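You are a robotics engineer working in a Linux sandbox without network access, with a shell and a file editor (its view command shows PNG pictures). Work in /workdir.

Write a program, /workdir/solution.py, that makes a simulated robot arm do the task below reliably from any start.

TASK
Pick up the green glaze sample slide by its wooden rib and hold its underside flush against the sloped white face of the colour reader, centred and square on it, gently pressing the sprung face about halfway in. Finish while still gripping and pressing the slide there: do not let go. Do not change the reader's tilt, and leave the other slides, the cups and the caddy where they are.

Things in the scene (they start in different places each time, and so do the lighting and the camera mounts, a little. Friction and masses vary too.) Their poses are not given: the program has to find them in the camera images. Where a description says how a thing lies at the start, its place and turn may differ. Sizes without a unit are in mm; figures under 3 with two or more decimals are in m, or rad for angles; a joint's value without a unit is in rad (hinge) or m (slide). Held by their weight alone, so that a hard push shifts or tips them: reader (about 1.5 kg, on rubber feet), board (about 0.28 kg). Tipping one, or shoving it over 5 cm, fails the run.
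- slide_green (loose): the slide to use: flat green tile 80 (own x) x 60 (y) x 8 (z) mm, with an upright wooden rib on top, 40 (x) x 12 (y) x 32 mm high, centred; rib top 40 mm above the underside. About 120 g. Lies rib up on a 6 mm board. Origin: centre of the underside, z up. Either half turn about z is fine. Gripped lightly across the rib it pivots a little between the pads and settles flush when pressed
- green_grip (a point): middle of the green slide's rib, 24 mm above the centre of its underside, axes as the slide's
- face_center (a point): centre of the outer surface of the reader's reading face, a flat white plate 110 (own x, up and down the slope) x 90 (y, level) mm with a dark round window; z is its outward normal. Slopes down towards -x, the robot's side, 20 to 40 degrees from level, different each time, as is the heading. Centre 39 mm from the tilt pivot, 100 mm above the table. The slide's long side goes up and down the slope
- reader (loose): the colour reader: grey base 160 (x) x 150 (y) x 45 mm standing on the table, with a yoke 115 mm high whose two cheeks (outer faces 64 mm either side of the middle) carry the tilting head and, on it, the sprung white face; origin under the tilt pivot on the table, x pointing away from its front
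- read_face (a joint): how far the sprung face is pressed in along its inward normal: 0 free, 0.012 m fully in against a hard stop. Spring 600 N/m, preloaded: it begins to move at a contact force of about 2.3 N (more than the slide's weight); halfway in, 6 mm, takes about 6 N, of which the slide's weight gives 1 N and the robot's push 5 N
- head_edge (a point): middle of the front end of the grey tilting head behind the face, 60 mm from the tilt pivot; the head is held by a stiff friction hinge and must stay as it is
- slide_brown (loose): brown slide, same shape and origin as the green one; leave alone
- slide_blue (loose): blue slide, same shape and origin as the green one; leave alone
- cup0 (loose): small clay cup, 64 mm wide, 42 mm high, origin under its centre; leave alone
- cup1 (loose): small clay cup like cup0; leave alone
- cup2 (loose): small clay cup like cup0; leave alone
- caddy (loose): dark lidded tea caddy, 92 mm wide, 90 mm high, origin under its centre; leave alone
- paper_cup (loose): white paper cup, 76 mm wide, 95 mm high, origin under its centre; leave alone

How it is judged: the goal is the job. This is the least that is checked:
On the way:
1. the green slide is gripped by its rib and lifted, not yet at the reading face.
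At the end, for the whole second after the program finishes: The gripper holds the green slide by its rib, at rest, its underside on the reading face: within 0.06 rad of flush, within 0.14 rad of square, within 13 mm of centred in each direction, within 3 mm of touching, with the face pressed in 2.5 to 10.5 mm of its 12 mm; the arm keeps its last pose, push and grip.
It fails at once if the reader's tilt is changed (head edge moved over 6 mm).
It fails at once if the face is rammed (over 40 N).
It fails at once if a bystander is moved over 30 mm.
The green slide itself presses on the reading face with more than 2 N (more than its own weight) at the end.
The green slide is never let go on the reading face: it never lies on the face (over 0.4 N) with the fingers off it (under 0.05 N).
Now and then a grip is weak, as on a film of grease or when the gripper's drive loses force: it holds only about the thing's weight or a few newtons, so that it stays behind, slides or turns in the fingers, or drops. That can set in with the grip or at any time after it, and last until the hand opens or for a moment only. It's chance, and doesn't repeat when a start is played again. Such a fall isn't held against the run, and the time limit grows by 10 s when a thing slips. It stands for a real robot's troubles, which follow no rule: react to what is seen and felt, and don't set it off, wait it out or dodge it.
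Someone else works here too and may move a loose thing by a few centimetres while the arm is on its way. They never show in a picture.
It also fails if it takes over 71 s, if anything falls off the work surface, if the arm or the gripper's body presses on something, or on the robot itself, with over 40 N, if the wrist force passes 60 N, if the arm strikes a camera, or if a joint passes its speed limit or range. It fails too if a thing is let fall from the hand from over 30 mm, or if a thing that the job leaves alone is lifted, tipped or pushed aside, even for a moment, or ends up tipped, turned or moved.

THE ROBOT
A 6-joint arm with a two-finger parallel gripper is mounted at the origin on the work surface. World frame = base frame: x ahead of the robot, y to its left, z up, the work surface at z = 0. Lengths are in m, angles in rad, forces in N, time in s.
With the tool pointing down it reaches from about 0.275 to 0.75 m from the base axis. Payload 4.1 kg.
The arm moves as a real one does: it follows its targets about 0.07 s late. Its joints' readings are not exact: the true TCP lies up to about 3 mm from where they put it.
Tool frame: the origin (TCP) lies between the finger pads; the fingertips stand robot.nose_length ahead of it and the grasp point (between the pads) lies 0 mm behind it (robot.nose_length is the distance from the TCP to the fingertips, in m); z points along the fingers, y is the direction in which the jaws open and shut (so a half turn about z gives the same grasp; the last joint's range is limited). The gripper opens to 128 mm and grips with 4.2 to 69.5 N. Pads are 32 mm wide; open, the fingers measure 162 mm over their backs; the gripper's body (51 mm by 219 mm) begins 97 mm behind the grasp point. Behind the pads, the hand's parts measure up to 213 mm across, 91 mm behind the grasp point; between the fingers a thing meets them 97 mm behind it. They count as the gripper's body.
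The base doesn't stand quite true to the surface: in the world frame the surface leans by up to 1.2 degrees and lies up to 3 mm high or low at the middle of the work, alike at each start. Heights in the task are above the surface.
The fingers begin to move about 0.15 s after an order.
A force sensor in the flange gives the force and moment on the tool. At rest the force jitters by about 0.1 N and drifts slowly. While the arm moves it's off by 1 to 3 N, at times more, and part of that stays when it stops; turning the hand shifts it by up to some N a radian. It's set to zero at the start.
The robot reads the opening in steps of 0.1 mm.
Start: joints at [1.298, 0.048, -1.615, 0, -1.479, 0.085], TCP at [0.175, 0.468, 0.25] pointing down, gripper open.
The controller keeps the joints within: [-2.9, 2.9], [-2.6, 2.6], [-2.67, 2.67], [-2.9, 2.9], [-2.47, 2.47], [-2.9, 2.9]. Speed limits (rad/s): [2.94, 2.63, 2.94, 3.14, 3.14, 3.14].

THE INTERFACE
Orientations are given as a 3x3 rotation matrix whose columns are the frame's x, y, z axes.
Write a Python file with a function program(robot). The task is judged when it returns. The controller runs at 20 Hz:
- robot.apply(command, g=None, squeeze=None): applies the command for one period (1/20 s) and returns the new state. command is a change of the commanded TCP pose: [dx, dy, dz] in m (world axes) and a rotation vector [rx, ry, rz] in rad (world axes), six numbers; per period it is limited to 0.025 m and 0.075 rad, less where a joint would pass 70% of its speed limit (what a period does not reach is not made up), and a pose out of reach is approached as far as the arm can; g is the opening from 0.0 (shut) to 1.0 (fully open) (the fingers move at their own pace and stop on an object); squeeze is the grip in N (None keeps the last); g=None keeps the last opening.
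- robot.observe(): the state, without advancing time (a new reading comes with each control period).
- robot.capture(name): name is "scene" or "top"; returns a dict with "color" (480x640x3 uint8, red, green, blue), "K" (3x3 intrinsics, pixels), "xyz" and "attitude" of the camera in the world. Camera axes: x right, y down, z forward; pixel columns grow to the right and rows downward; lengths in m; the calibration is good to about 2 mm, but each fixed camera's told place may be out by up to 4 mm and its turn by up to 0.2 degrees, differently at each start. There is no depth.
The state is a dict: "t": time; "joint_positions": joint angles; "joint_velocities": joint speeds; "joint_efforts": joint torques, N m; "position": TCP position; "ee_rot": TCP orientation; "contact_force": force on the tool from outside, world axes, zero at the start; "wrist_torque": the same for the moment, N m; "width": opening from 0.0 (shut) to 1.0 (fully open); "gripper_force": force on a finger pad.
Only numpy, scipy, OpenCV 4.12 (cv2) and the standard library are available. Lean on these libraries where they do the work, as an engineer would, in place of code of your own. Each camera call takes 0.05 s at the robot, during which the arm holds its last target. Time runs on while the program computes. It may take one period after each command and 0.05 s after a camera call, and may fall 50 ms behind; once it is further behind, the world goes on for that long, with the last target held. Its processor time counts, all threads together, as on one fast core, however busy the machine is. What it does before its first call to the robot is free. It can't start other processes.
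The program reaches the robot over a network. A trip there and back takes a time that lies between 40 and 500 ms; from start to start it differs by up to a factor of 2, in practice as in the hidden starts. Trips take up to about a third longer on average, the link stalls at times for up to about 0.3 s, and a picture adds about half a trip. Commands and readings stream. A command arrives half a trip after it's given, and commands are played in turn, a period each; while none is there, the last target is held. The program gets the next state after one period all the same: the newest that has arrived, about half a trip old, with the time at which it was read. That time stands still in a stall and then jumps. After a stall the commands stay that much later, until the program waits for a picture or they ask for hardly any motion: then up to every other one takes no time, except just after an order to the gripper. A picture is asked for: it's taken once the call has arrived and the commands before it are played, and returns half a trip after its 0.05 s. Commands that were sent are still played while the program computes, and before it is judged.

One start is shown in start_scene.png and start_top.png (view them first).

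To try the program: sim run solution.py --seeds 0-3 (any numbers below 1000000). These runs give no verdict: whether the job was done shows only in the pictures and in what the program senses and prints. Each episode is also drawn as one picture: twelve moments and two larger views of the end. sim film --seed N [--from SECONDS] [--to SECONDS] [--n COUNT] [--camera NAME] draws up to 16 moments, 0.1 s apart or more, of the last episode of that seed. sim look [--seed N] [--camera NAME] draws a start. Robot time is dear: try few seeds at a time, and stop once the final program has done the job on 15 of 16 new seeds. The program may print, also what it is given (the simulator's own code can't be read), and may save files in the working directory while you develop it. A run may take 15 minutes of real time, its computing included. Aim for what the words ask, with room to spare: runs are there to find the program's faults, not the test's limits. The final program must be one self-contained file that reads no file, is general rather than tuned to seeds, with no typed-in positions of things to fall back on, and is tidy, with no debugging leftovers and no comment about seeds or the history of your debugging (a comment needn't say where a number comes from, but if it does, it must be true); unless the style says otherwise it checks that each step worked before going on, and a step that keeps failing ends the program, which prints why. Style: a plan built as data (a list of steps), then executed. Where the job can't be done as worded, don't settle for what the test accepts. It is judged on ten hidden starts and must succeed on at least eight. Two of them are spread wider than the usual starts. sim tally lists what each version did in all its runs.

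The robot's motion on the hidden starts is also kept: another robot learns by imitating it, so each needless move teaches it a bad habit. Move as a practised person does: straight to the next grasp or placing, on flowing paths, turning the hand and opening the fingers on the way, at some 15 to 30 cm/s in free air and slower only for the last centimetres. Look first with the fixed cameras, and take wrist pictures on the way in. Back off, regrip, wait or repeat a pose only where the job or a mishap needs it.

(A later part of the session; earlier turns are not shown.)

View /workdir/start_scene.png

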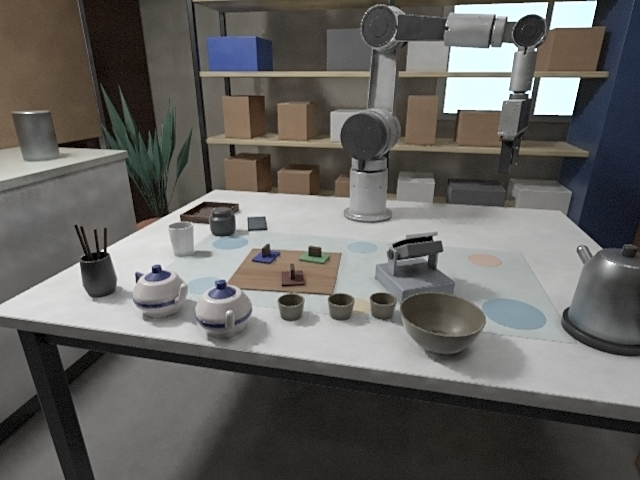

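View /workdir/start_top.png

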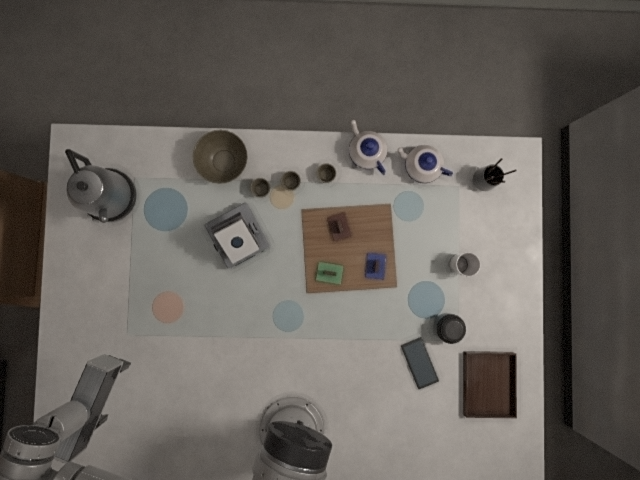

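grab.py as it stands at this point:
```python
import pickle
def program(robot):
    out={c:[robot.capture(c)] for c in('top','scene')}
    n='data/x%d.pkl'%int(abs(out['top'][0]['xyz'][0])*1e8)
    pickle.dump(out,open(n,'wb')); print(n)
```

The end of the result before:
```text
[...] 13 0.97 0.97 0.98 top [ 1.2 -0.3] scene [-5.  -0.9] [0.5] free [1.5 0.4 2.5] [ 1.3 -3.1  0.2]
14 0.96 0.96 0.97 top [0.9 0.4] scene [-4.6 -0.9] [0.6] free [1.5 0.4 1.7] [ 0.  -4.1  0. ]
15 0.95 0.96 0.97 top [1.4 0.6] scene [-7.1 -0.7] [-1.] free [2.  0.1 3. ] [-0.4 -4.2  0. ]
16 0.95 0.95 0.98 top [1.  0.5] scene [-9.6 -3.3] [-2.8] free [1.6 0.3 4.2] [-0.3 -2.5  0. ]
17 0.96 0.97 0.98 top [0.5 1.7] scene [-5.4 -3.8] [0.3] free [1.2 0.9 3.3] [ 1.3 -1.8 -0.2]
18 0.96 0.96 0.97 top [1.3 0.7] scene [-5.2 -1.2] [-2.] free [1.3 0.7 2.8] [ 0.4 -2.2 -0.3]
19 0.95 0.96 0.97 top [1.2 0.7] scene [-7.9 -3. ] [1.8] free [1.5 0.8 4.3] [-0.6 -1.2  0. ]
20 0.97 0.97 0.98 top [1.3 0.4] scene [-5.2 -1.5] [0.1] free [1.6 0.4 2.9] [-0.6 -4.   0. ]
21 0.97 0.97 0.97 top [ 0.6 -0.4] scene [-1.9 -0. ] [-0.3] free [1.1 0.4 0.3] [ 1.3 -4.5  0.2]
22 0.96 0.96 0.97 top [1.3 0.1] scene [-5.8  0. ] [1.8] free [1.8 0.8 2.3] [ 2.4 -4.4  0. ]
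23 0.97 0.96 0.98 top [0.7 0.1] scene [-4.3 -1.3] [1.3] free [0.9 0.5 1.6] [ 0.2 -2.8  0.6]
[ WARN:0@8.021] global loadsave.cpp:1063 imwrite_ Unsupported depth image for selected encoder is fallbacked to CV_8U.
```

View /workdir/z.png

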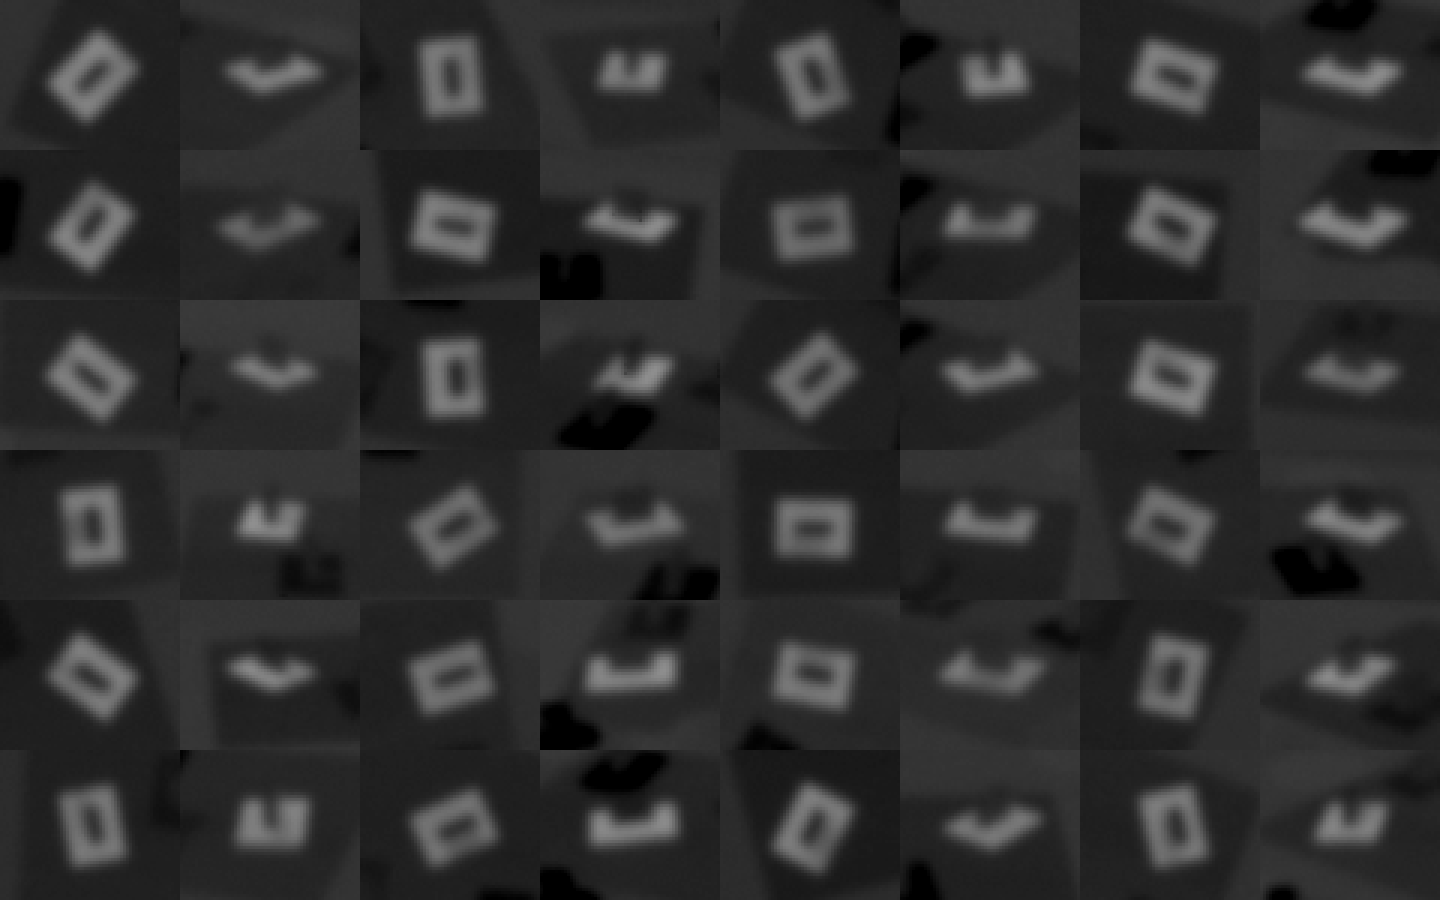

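```bash
cd /workdir; cat > part_motion.py <<'E'


def triangulate(views, pixels):
    """The point nearest to the pixels' rays, and how far it misses them."""
    rays = [view.ray(pixel) for view, pixel in zip(views, pixels)]
    across = [np.eye(3) - np.outer(ray, ray) / (ray @ ray) for ray in rays]
    point, miss = np.linalg.lstsq(np.vstack(across), np.hstack([a @ v.eye for a, v in zip(across, views)]),
                                  rcond=None)[:2]
    return point, np.sqrt(miss.sum())


def best_fit(fits):
    return max(fits, key=lambda fit: fit[1], default=(None, 0.0))


def find_slide(top, scene, reader, may_have_fallen):
    """The pose of the slide in clear view: flat on the board or, after a fall, in any pose."""
    outlines = green_patches(top)[:3]
    slide, match = best_fit(fit_slide([top], outline_pose(top, o, BOARD_TOP), LYING_FLAT) for o in outlines)
    if slide is None or (match > MIN_SLIDE_MATCH and not may_have_fallen):
        return slide
    fits = [(slide, fit_slide([top, scene], slide, LYING_FLAT)[1] + 0.06)]
    for above, beside in product(outlines, green_patches(scene, least=10)):
        centre, miss = triangulate([top, scene], [above.mean(axis=0), beside.mean(axis=0)])
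        if miss < 0.015 and -0.02 < centre[2] < 0.2:
            level = outline_pose(top, above, centre[2]).R
            leaning = turn(-reader.tilt * reader.base().R[:, 1]) @ level
            starts = [leaning] + [level @ turn(roll * X) for roll in (0, 2.2, -2.2)]
            fits += [fit_slide([top, scene], Pose(centre, R @ turn(spin * Z)).lifted(-TILE_TOP), LYING_ANYHOW)
                     for R in starts for spin in (0, np.pi / 2)]
    slide, match = best_fit(fits)
    return slide if match > MIN_SLIDE_MATCH else None


def track_slide(before, now, slide, screens):
    """Where the lying slide is now, from how it has moved between two pictures of one camera."""
    was, match_before = fit_slide([before], slide, LYING_FLAT)
    seen, match = fit_slide([now], was, LYING_FLAT, screens)
    if match < 0.9 * match_before or length(seen.p - was.p) > 0.005:
        centres = [now.point_at_height(o.mean(axis=0), was.p[2] + TILE_TOP) for o in green_patches(now, 10)]
        fits = [fit_slide([now], Pose(centre - TILE_TOP * Z, turn(swing * Z) @ was.R), LYING_FLAT, screens)
                for centre in centres if length(centre - was.p) < 0.1 for swing in (0, -0.7, 0.7, 1.5)]
        seen, match = best_fit([(seen, match), *fits])
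    if match < max(0.85 * match_before, 0.4):
        return None
    if length(seen.p - was.p) < 0.005 and length(rotvec(seen.R @ was.R.T)) < 0.12:
        return slide
    return Pose(slide.p + seen.p - was.p, seen.R @ was.R.T @ slide.R)


# ---------------------------------------------------------------- the arm

PERIOD = 0.05
JAW_SPAN = 0.128
TRAVEL, NEAR, CREEP = 0.28, 0.07, 0.015     # speeds
TURN_RATE = 1.0


class Arm:
    """The robot in the table frame; `target` is the pose that it has been sent to."""

    def __init__(self, robot):
        self.robot, self.state = robot, robot.observe()
        self.target = self.pose
        self.shifts = {name: np.zeros(2) for name in CAMERA_DOUBT}
        self.jaw_order = {}

    @property
    def pose(self):
        return TABLE.inverse() @ Pose(self.state["position"], self.state["ee_rot"])

    @property
    def force(self):
        return self.state["contact_force"] @ TABLE.R

    @property
    def opening(self):
        return self.state["width"] * JAW_SPAN

    def look(self, *names):
        shots = [self.robot.capture(name) for name in names]
        self.state = self.robot.observe()
        return [View(name, shot, self.shifts[name]) for name, shot in zip(names, shots)]

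    def screens(self):
        return hand_boxes(self.pose, self.opening)

    def set_jaws(self, opening, squeeze=None):
        """The order goes out with the next command."""
        self.jaw_order = {"g": opening / JAW_SPAN, "squeeze": squeeze}

    def step(self, pose=None):
        pose = pose or self.target
        change = np.array([pose.p - self.target.p, rotvec(pose.R @ self.target.R.T)])
        self.state = self.robot.apply((change @ TABLE.R.T).ravel(), **self.jaw_order)
        self.target, self.jaw_order = pose, {}

    def wait_until(self, condition, seconds):
        for _ in range(round(seconds / PERIOD)):
            if condition():
                return True
            self.step()
        return False

    def move(self, legs, blend=0.7, watch=None):
        """Flow along (pose, speed) legs; corners and changes of speed take `blend` seconds."""
        first = last = self.target
        times, knots = [0.0], [np.append(first.p, np.zeros(3))]
        for pose, speed in legs:
            angle = length(rotvec(pose.R @ last.R.T))
            times.append(times[-1] + max(length(pose.p - last.p) / speed, angle / TURN_RATE, 1e-3))
            knots.append(np.append(pose.p, rotvec(pose.R @ first.R.T)))
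            last = pose
        window = np.hanning(2 * round(blend / 2 / PERIOD) + 1)[1:-1]
        ticks = np.arange(1 - len(window) // 2, np.ceil(times[-1] / PERIOD) + len(window) // 2 + 1)
        path = np.column_stack([np.interp(ticks * PERIOD, times, k) for k in np.transpose(knots)])
        for row in convolve1d(path, window / window.sum(), axis=0, mode="nearest"):
            self.step(Pose(row[:3], turn(row[3:]) @ first.R))
            if watch:
                watch()

    def brake(self, velocity):
        for share in np.linspace(1, 0, 8)[1:]:
            self.step(self.target.shifted(share * velocity * PERIOD))

    def check_arrived(self, resume):
        """The controller drops what it can't follow: if it has, start again from where the arm is."""
        def arrived():
            error = self.target.inverse() @ self.pose
            return length(error.p) < 0.004 and length(rotvec(error.R)) < 0.015

        if not self.wait_until(arrived, 1.5):
            self.target = self.pose
            raise StepFailed("the arm did not reach its pose", resume)


# ---------------------------------------------------------------- the job

OPENING = 0.050
TIP_GAP = 0.003             # fingertips to tile: room to pivot, little room to slip when pressing
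HOVER = 0.045               # above the grasp, with the fingertips clear of the ribs
STANDOFF = 0.022            # slide to face, for the look before the press
FIRM_GRIP, LIGHT_GRIP = 20.0, 8.0
READER_RADIUS, READER_HEIGHT = 0.11, 0.17
LEAST_REACH = 0.34
FLIP = turn(np.pi * X)      # a slide's axes to those of the tool that holds it


def between(a, b, share):
    return Pose(a.p + share * (b.p - a.p), turn(share * rotvec(b.R @ a.R.T)) @ a.R)


def heading(R):
    return np.arctan2(R[1, 0], R[0, 0])


class Job:
    """What is known so far, and the steps."""

    def __init__(self, robot):
        self.arm = Arm(robot)
        self.grip = Pose((TILE_TOP + TIP_GAP + robot.nose_length) * Z, FLIP)    # tool in slide frame
        self.reader = self.slide = self.scene = self.held = self.free_force = None
        self.handled = False

    def grasp_pose(self):
        """Of the two half turns, the one nearer the reader's heading that the last joint allows."""
        def cost(pose):
            wrist = heading(pose.R) - np.arctan2(pose.p[1], pose.p[0])
            return abs(heading(pose.R) - self.reader.heading) + 10 * (abs(wrist) > 2.6)

        return min((self.slide @ flat(np.zeros(3), spin) @ self.grip for spin in (0, np.pi)), key=cost)

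    def press_pose(self, gap):
        return self.reader.face().lifted(gap) @ self.held

    def route(self, goal):
        """Legs through free air for the empty hand: round the robot's base and over the reader."""
        start, legs = self.arm.target, []
        for share in np.linspace(0, 1, 11)[1:-1]:
            p, R = between(start, goal, share)
            p[:2] *= max(1, min(LEAST_REACH, length(goal.p[:2])) / length(p[:2]))
            spare = length(p[:2] - self.reader[:2]) - READER_RADIUS - 0.05
            p[2] = max(p[2], READER_HEIGHT + 0.04 - 1.5 * max(spare, 0))
            legs.append((Pose(p, R), TRAVEL))
        return [*legs, (goal, TRAVEL)]

    def check_held(self):
        if self.arm.opening < RIB_WIDTH - 0.004:
            raise StepFailed("the slide has left the fingers", "clear the view")

    def survey(self):
        top, self.scene = self.arm.look("top", "scene")
        if self.reader is None:
            reader = find_reader(top, self.scene)
        else:
            reader = track_reader([top, self.scene], self.reader, self.arm.screens())
        if reader is None:
            raise StepFailed("the reader is not to be seen", "survey")
        self.reader, self.arm.shifts = reader, {view.name: view.shift for view in (top, self.scene)}
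        self.slide = find_slide(top, self.scene, reader, self.handled)
        if self.slide is None:
            raise StepFailed("the green slide is not to be seen", "survey")
        if self.slide.R[2, 2] < 0.65:
            raise StepFailed("the green slide lies tipped over, its rib out of reach", "survey")

    def reach(self):
        hover = self.grasp_pose().lifted(-HOVER)
        self.arm.set_jaws(OPENING)
        self.arm.move([*self.route(hover.lifted(-0.025)), (hover, 0.1)])

    def look_at_slide(self):
        scene, = self.arm.look("scene")
        self.arm.check_arrived("reach")
        self.slide = track_slide(self.scene, scene, self.slide, self.arm.screens())
        if self.slide is None:
            raise StepFailed("the slide is not where it was", "clear the view")

    def grasp(self):
        arm, grasp = self.arm, self.grasp_pose()
        rest = arm.force

        def check_free():
            if (rest - arm.force) @ grasp.R[:, 2] > 8:
                raise StepFailed("the fingers met something on the way down", "clear the view")

        arm.move([(grasp.lifted(-HOVER), 0.15), (grasp.lifted(-0.01), 0.12), (grasp, 0.04)], 0.5, check_free)
        arm.set_jaws(0, FIRM_GRIP)
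        self.handled = True
        arm.wait_until(lambda: arm.opening < RIB_WIDTH + 0.002 and arm.state["gripper_force"] > 0.6 * FIRM_GRIP, 2)
        if abs(arm.opening - RIB_WIDTH) > 0.003 or arm.state["gripper_force"] < 0.4 * FIRM_GRIP:
            raise StepFailed("the fingers have no firm hold of the rib", "clear the view")
        self.held = self.grip

    def carry(self):
        start, goal = self.arm.target, self.press_pose(STANDOFF)
        normal = self.reader.face().R[:, 2]
        clear = start.lifted(-0.065)
        back = clear.p - goal.p
        back -= normal * (back @ normal)
        beside = goal.shifted(back * min(0.5, 0.11 / length(back)) + 0.02 * normal)
        self.arm.move([(clear, 0.2), (beside, TRAVEL), (between(beside, goal, 0.7), TRAVEL), (goal, 0.12)],
                      watch=self.check_held)

    def sight_slide_and_face(self):
        """Find the reader and the held slide in the same pictures, so that camera errors cancel."""
        views = self.arm.look("top", "scene")
        self.check_held()
        screens = self.arm.screens()
        slide, match = fit_slide(views, self.arm.pose @ self.held.inverse(), IN_HAND, screens)
        reader = track_reader(views, self.reader, [*screens, tile_box(slide)])
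        return slide, match, reader

    def line_up(self):
        slide, match, reader = self.sight_slide_and_face()
        self.reader = reader
        self.held = Pose((slide.inverse() @ self.arm.pose).p, FLIP)
        self.arm.check_arrived("carry")

    def press(self):
        arm, normal = self.arm, self.reader.face().R[:, 2]
        readings = [arm.force @ normal]
        gap = 0.005
        arm.set_jaws(0, LIGHT_GRIP)
        arm.move([(self.press_pose(0.7 * STANDOFF), NEAR), (self.press_pose(gap), 0.04)], 0.4,
                 lambda: readings.append(arm.force @ normal))
        self.free_force = np.median(readings)
        steady = 0
        while steady < 8:
            self.check_held()
            push = arm.force @ normal - self.free_force
            at = (arm.pose.p - self.press_pose(0).p) @ normal
            goal = at - (PRESS_FORCE - push) / SPRING_RATE
            gap += np.clip(0.3 * (goal - gap), -CREEP * PERIOD, CREEP * PERIOD)
            if gap < -0.025:
                raise StepFailed("no face")
            arm.step(self.press_pose(gap))
            steady = steady + 1 if abs(push - PRESS_FORCE) < 0.6 else 0

    def confirm(self):
        self.sight_slide_and_face()


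Step = namedtuple("Step", "name action")
PLAN = [
    Step("survey", Job.survey),
    Step("reach", Job.reach),
    Step("look at the slide", Job.look_at_slide),
    Step("grasp", Job.grasp),
    Step("carry", Job.carry),
    Step("line up", Job.line_up),
    Step("press", Job.press),
    Step("confirm", Job.confirm),
]


def program(robot):
    job = Job(robot)
    for step in PLAN:
        try:
            step.action(job)
        except StepFailed as failure:
            print(step.name, failure)
            return
E
cat > part_dev.py <<'E'

import pickle
_program=program
_R={}
class _Rec:
    def __init__(s,r): s.r=r; s.nose_length=r.nose_length; s.log=[]; s.shots=[]; s.tag=''; s.info=[]
    def observe(s): return s.r.observe()
    def apply(s,c,**k):
        st=s.r.apply(c,**k); s.log.append((s.tag,np.array(c),k,st)); return st
    def capture(s,n):
        c=s.r.capture(n); s.shots.append((s.tag,n,c,s.r.observe())); return c
def _wrap(step):
    def f(job):
        r=_R['r']; r.tag=step.name; _R['job']=job; _R['t'].append('%s@%.1f'%(step.name,r.observe()['t']))
        try: return step.action(job)
        finally: r.info.append((step.name,{k:(tuple(v) if v is not None else None) for k,v in dict(reader=job.reader,slide=job.slide,held=job.held).items()},dict(job.arm.shifts)))
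    return step._replace(action=f)
PLAN[:]=[_wrap(s) for s in PLAN]
if 'REMEDIES' in globals(): REMEDIES[:]=[_wrap(s) for s in REMEDIES]
_s=Job.sight_slide_and_face
def _s2(job):
    old=job.reader; o=_s(job); sl=o if isinstance(o,Pose) else o[0]; rd=job.reader if isinstance(o,Pose) else o[-1]
    e=rd.face().inverse()@sl; h=(job.arm.pose@job.grip.inverse()).inverse()@sl
    print(_R['r'].tag,'slide in face',e.p*1e3,rotvec(e.R)*57.3,'in hand',h.p*1e3,'reader moved',(np.array(rd)-old)[:3]*[1e3,1e3,57.3],'tilt %.1f'%np.degrees(rd.tilt))
    return o
Job.sight_slide_and_face=_s2
def program(robot):
    np.set_printoptions(precision=1,suppress=True)
    r=_R['r']=_Rec(robot); _R['t']=[]
    try:
        _program(r); job=_R['job']; print(' '.join(_R['t']),'end@%.1f'%r.observe()['t']); r.tag='after'
        for i in range(6): job.arm.step()
        if job.free_force is not None: print('push %.2f grip %.1f opening %.1f'%(job.arm.force@job.reader.face().R[:,2]-job.free_force,job.arm.state['gripper_force'],job.arm.opening*1e3))
    finally:
        n='data/x%d.pkl'%int(abs(r.shots[0][2]['xyz'][0])*1e8); pickle.dump((r.log,r.shots,r.info),open(n,'wb')); print(n)
E
cat > run.sh <<'E'
cat part_vision.py part_motion.py > solution.py; cat solution.py part_dev.py $2 > dev.py
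sim run dev.py --seeds $1 > last.log; python3 - <<'P'
import re,os
t=open('last.log').read()
for b in re.split(r'(?=seed \d+:)',t):
    m=re.search(r'seed (\d+):.*?(data/x\d+.pkl)',b,re.S)
    if m and os.path.exists(m[2]): os.rename(m[2],f'data/r{m[1]}.pkl')
P
grep -v 'data/x\|printed:' last.log | sed 's/(forces smoothed.*limit)//'
E
bash run.sh 0-3
```

```text
seed 0: ran (12.98 s, 0.26 s of it while the program computed)
  peaks : {'wrist_N': 7.45, 'joint_speed': 0.23}
    line up slide in face [ 3.7  0.5 23.2] [ 0.  -3.6  0. ] in hand [3.2 0.2 0.3] reader moved [ 0.1  0.  -0. ] tilt 22.9
    confirm slide in face [ 0.3  1.1 -2.6] [-0. -4. -0.] in hand [ 1.7  0.7 -2.9] reader moved [ 0.1 -0.1  0. ] tilt 22.9
    survey@0.0 reach@0.6 look at the slide@3.5 grasp@3.8 carry@5.3 line up@7.7 press@8.4 confirm@10.5 end@11.2
    push 5.52 grip 8.0 opening 11.9
seed 1: ran (13.91 s, 0.25 s of it while the program computed)
  peaks : {'wrist_N': 7.15, 'joint_speed': 0.3}
    line up slide in face [-0.   1.8 28.6] [0.1 4.4 0.2] in hand [0.1 1.4 6. ] reader moved [ 0.6 -0.2 -0.2] tilt 28.8
    confirm slide in face [-0.1  0.6  2.5] [-0.   5.3 -0.1] in hand [0.9 1.3 9. ] reader moved [ 0.2 -0.2  0.1] tilt 28.8
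    survey@0.0 reach@0.7 look at the slide@3.9 grasp@4.2 carry@5.7 line up@8.4 press@9.1 confirm@11.4 end@12.1
    push 5.80 grip 8.0 opening 11.9
seed 2: ran (14.87 s, 0.37 s of it while the program computed)
  peaks : {'wrist_N': 4.94, 'joint_speed': 0.44}
    line up slide in face [ 0.   2.2 23.5] [-0.1  2.9 -0.2] in hand [-0.5  1.7  1.1] reader moved [ 0.1 -0.   0.2] tilt 29.8
    confirm slide in face [0.3 0.7 4.1] [ 0.   6.8 -0. ] in hand [0.4 1.7 5.7] reader moved [ 0.3 -0.2  0. ] tilt 29.8
    survey@0.0 reach@0.9 look at the slide@4.4 grasp@4.9 carry@6.5 line up@8.9 press@9.9 confirm@11.8 end@13.0
    push 5.51 grip 8.0 opening 11.9
seed 3: ran (13.74 s, 0.23 s of it while the program computed)
  peaks : {'wrist_N': 6.68, 'joint_speed': 0.7}
    line up slide in face [  1.5 -21.5  24.7] [ 0.9 11.7  4. ] in hand [ 4.6 -0.2  6.3] reader moved [-0.2  0.   0. ] tilt 39.6
    line up the arm did not reach its pose
    survey@0.0 reach@0.8 look at the slide@4.5 grasp@4.9 carry@6.5 line up@9.5 end@11.9
seed 0 drawn, picture: /workdir/pics/film_35_0.png
seed 1 drawn, picture: /workdir/pics/film_35_1.png
seed 2 drawn, picture: /workdir/pics/film_35_2.png
seed 3 drawn, picture: /workdir/pics/film_35_3.png
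4 run
```

```bash
cd /workdir; cat > show.py <<'E'
import sys,pickle
exec(open('solution.py').read())
rows=[]
for s in sys.argv[1:]:
    log,shots,info=pickle.load(open(f'data/r{s}.pkl','rb')); r=Reader(*info[-1][1]['reader']); L=[]
    for tag,n,c,st in [x for x in shots if x[0] in('line up','confirm')][-4:]:
        v=View(n,c,info[-1][2][n]); u,w=v.project(r.face().p).astype(int)
        im=c['color'][w-32:w+32,u-40:u+40]; im=np.clip(im*(230/np.percentile(im,99)),0,255).astype(np.uint8)
        L.append(cv2.resize(im,None,fx=6,fy=6,interpolation=cv2.INTER_CUBIC))
    L+=[0*L[0]]*(4-len(L)); rows.append(np.hstack(L)); cv2.putText(rows[-1],s,(5,25),0,.9,(255,0,0),2)
cv2.imwrite('z.png',np.vstack(rows)[...,::-1])
E
cat > trace.py <<'E'
import sys,pickle
exec(open('solution.py').read())
np.set_printoptions(precision=2,suppress=True,linewidth=170)
s=sys.argv[1]; log,shots,info=pickle.load(open(f'data/r{s}.pkl','rb')); F=Reader(*info[-1][1]['reader']).face(); t0=None
for tag,c,k,st in [l for l in log if l[0] in sys.argv[3:]][::int(sys.argv[2])]:
    P=TABLE.inverse()@Pose(st['position'],st['ee_rot']); W=TABLE.R@F.R; t0=t0 or st
    print(tag[:5],'%.2f'%st['t'],'z %.1f n %.1f'%(P.p[2]*1e3,F.inverse()(P.p)[2]*1e3-22),((st['contact_force']-t0['contact_force'])@W).round(1),(st['wrist_torque']-t0['wrist_torque'])@W,'w %.1f g %.1f'%(st['width']*128,st['gripper_force']))
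E
mv trace.py tr.py; python3 show.py 0 1 2 3; python3 tr.py 0 2 press after; python3 tr.py 2 2 press after
cat > kin.py <<'E'
import pickle,numpy as np
from scipy.spatial.transform import Rotation as Rot
from scipy.optimize import least_squares
np.set_printoptions(precision=3,suppress=True,linewidth=170)
S=[]
for s in range(4):
    log=pickle.load(open(f'data/r{s}.pkl','rb'))[0]; S+=[l[3] for l in log[::4]]; print(s,log[-1][3]['joint_positions'])
for l in [l for l in log if l[0]=='carry'][::5]: print(l[3]['joint_positions'],l[3]['position'])
q=np.array([s['joint_positions'] for s in S]);P=np.array([s['position'] for s in S]);R=np.array([s['ee_rot'] for s in S])
import itertools
for sg in itertools.product((1,-1),repeat=2):
    ax=np.array([[0,0,1],[0,1,0],[0,-1,0],[0,0,sg[0]],[0,-1,0],[0,0,sg[1]]]);Rs=[];M=np.eye(3)
    for i in range(6): M=M@Rot.from_rotvec(q[:,i:i+1]*ax[i]).as_matrix();Rs.append(M)
    T=M.transpose(0,2,1)@R
    if T.std(0).max()<.01:
        A=np.concatenate([np.tile(np.eye(3),(len(q),1,1))]+Rs,2).reshape(-1,21);x=np.linalg.lstsq(A,P.ravel(),rcond=1e-5)[0];print(sg,T.mean(0),x.reshape(7,3),abs(A@x-P.ravel()).max())
E
python3 kin.py
```

View /workdir/z.png

```text
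press 8.45 z 177.0 n 22.5 [0. 0. 0.] [0. 0. 0.] w 11.9 g 20.0
press 8.55 z 176.9 n 22.4 [-0.2 -0.1 -0.3] [-0.   -0.02 -0.01] w 11.9 g 20.0
press 8.65 z 176.9 n 22.5 [-0.  -0.4 -0.4] [-0.02 -0.   -0.  ] w 11.9 g 8.0
press 8.75 z 176.6 n 22.0 [ 0.1 -0.1 -0.1] [-0.01 -0.01  0.01] w 11.9 g 8.0
press 8.86 z 173.9 n 19.0 [0.  0.2 0.3] [ 0.02 -0.06 -0.01] w 11.9 g 8.0
press 8.95 z 168.4 n 13.8 [-1.1 -0.4  0.1] [-0.   -0.01  0.01] w 11.9 g 8.0
press 9.05 z 162.7 n 8.2 [-0.6 -0.4 -0.4] [-0.    0.03 -0.02] w 11.9 g 8.0
press 9.15 z 159.6 n 4.9 [-0.1  0.7  2.8] [ 0.1  -0.05  0.01] w 11.9 g 8.0
press 9.25 z 159.0 n 4.2 [-0.5  0.2  3.9] [-0.02  0.01  0.  ] w 11.9 g 8.0
press 9.36 z 159.6 n 4.6 [-0.4  0.3  3.3] [-0.09  0.01 -0.02] w 11.9 g 8.0
press 9.45 z 159.8 n 4.4 [-0.7  0.1  3.5] [-0.06  0.02 -0.01] w 11.9 g 8.0
press 9.55 z 158.8 n 3.2 [-0.3  0.3  3.9] [-0.01 -0.11  0.02] w 11.9 g 8.0
press 9.65 z 157.5 n 1.9 [0.4 0.1 4.5] [ 0.04 -0.23  0.01] w 11.9 g 8.0
press 9.75 z 157.0 n 1.4 [0.3 0.1 4.7] [ 0.01 -0.25  0.02] w 11.9 g 8.0
press 9.85 z 156.9 n 1.3 [-0.1  0.5  5. ] [ 0.07 -0.04  0.03] w 11.9 g 8.0
press 9.95 z 156.7 n 1.1 [-0.5  0.3  5.2] [ 0.02 -0.01  0.01] w 11.9 g 8.0
press 10.05 z 156.2 n 0.6 [-0.4  0.3  5.2] [-0.02 -0.11  0.02] w 11.9 g 8.0
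press 10.16 z 156.0 n 0.3 [0.5 0.9 5.5] [ 0.08 -0.23  0.01] w 11.9 g 8.0
press 10.25 z 156.0 n 0.3 [0.3 0.7 5.8] [ 0.08 -0.22  0.02] w 11.9 g 8.0
press 10.36 z 156.0 n 0.3 [0.4 0.6 5.6] [ 0.08 -0.21  0.02] w 11.9 g 8.0
press 10.45 z 156.0 n 0.3 [0.3 0.8 5.5] [ 0.09 -0.22  0.02] w 11.9 g 8.0
after 11.27 z 155.9 n 0.2 [0.8 0.7 5.4] [ 0.03 -0.34  0.03] w 11.9 g 8.0
after 11.37 z 155.8 n 0.2 [0.7 0.6 5.7] [ 0.03 -0.34  0.01] w 11.9 g 8.0
after 11.47 z 155.8 n 0.2 [0.6 0.6 5.4] [ 0.03 -0.36  0.02] w 11.9 g 8.0
press 9.95 z 172.7 n 22.4 [0. 0. 0.] [0. 0. 0.] w 11.9 g 20.0
press 10.04 z 172.7 n 22.4 [ 0.  -0.   0.2] [ 0.01 -0.01  0.  ] w 11.9 g 20.0
press 10.16 z 172.7 n 22.4 [ 0.1 -0.1 -0. ] [ 0.   -0.01 -0.  ] w 11.9 g 20.0
press 10.25 z 172.6 n 22.4 [-0.1 -0.5 -0.1] [ 0.01  0.   -0.  ] w 11.9 g 8.0
press 10.36 z 172.5 n 22.0 [ 0.1 -0.4  0.2] [0.01 0.   0.  ] w 11.9 g 8.0
press 10.46 z 171.1 n 19.9 [0.3 0.1 0.6] [ 0.03 -0.03  0.  ] w 11.9 g 8.0
press 10.56 z 166.3 n 14.7 [ 0.4 -0.  -0.1] [-0.   -0.02  0.01] w 11.9 g 8.0
press 10.65 z 160.7 n 9.3 [ 0.5  0.1 -0.8] [-0.01  0.01  0.01] w 11.9 g 8.0
press 10.75 z 156.4 n 5.0 [ 0.2  0.  -0.7] [-0.    0.01 -0.01] w 11.9 g 8.0
press 10.85 z 155.0 n 3.3 [-0.6 -0.4  2.7] [-0.07  0.06 -0.02] w 11.9 g 8.0
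press 10.95 z 155.5 n 3.5 [-0.5 -0.6  2.7] [-0.07  0.06 -0.01] w 11.9 g 8.0
press 11.05 z 156.2 n 3.5 [-0.2  0.1  3. ] [-0.06  0.02 -0.03] w 11.9 g 8.0
press 11.15 z 155.4 n 2.3 [-0.6  0.6  3.1] [ 0.02  0.01 -0.01] w 11.9 g 8.0
press 11.25 z 153.7 n 0.4 [-0.   1.1  4.4] [ 0.11 -0.21  0.03] w 11.9 g 8.0
press 11.35 z 152.1 n -1.0 [0.9 0.1 5. ] [-0.03 -0.35  0.02] w 11.9 g 8.0
press 11.46 z 151.7 n -1.4 [0.8 0.4 5.6] [-0.01 -0.33  0.02] w 11.9 g 8.0
press 11.55 z 151.8 n -1.3 [0.5 0.4 5.6] [-0.01 -0.21  0.01] w 11.9 g 8.0
press 11.64 z 151.8 n -1.3 [-0.4  0.4  5.4] [-0.09 -0.02  0.01] w 11.9 g 8.0
press 11.76 z 151.8 n -1.4 [-0.8 -0.   5.5] [-0.13  0.17 -0.02] w 11.9 g 8.0
press 11.84 z 151.7 n -1.6 [-0.2 -0.1  5.4] [-0.11  0.02  0.  ] w 11.9 g 8.0
after 13.07 z 151.5 n -1.7 [ 1.2 -0.4  5.9] [-0.12 -0.27  0.01] w 11.9 g 8.0
after 13.17 z 151.5 n -1.7 [ 1.  -0.1  5.8] [-0.1  -0.27  0.01] w 11.9 g 8.0
after 13.27 z 151.5 n -1.8 [1.  0.2 5.6] [-0.07 -0.27  0.01] w 11.9 g 8.0
0 [ 0.494  0.069 -1.902 -0.267 -0.828  0.62 ]
1 [ 0.761  0.132 -1.917 -0.448 -0.721  0.879]
2 [ 0.627 -0.441 -2.4   -0.329 -0.728  0.608]
3 [ 0.674 -0.149 -2.267 -0.731 -0.6    1.118]
[-0.274  0.414 -1.662 -0.013 -1.054 -1.545] [ 0.54  -0.2    0.031]
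[-0.274  0.414 -1.662 -0.014 -1.054 -1.545] [ 0.54  -0.2    0.031]
[-0.274  0.411 -1.661 -0.013 -1.064 -1.545] [ 0.537 -0.2    0.033]
[-0.273  0.368 -1.644 -0.01  -1.118 -1.539] [ 0.539 -0.199  0.065]
[-0.261  0.276 -1.671  0.029 -1.141 -1.47 ] [ 0.541 -0.178  0.102]
[-0.232  0.181 -1.77   0.096 -1.08  -1.312] [ 0.538 -0.137  0.108]
[-0.163  0.01  -1.934  0.161 -0.964 -1.065] [ 0.535 -0.079  0.123]
[-0.041 -0.16  -2.103  0.159 -0.818 -0.723] [ 0.533 -0.019  0.136]
[ 0.148 -0.31  -2.26   0.008 -0.669 -0.234] [0.531 0.038 0.149]
[ 0.333 -0.38  -2.362 -0.261 -0.586  0.297] [0.529 0.082 0.159]
[ 0.521 -0.342 -2.387 -0.569 -0.571  0.824] [0.534 0.138 0.163]
[ 0.631 -0.214 -2.314 -0.691 -0.588  1.042] [0.545 0.193 0.157]
(1, 1) [[-1. -0.  0.]
 [ 0. -1.  0.]
 [-0.  0.  1.]] [[-0.     0.     0.159]
 [ 0.     0.006  0.159]
 [ 0.     0.006  0.364]
 [-0.     0.006  0.241]
 [-0.    -0.03   0.241]
 [-0.    -0.03   0.194]
 [-0.    -0.     0.194]] 6.661338147750939e-16
```

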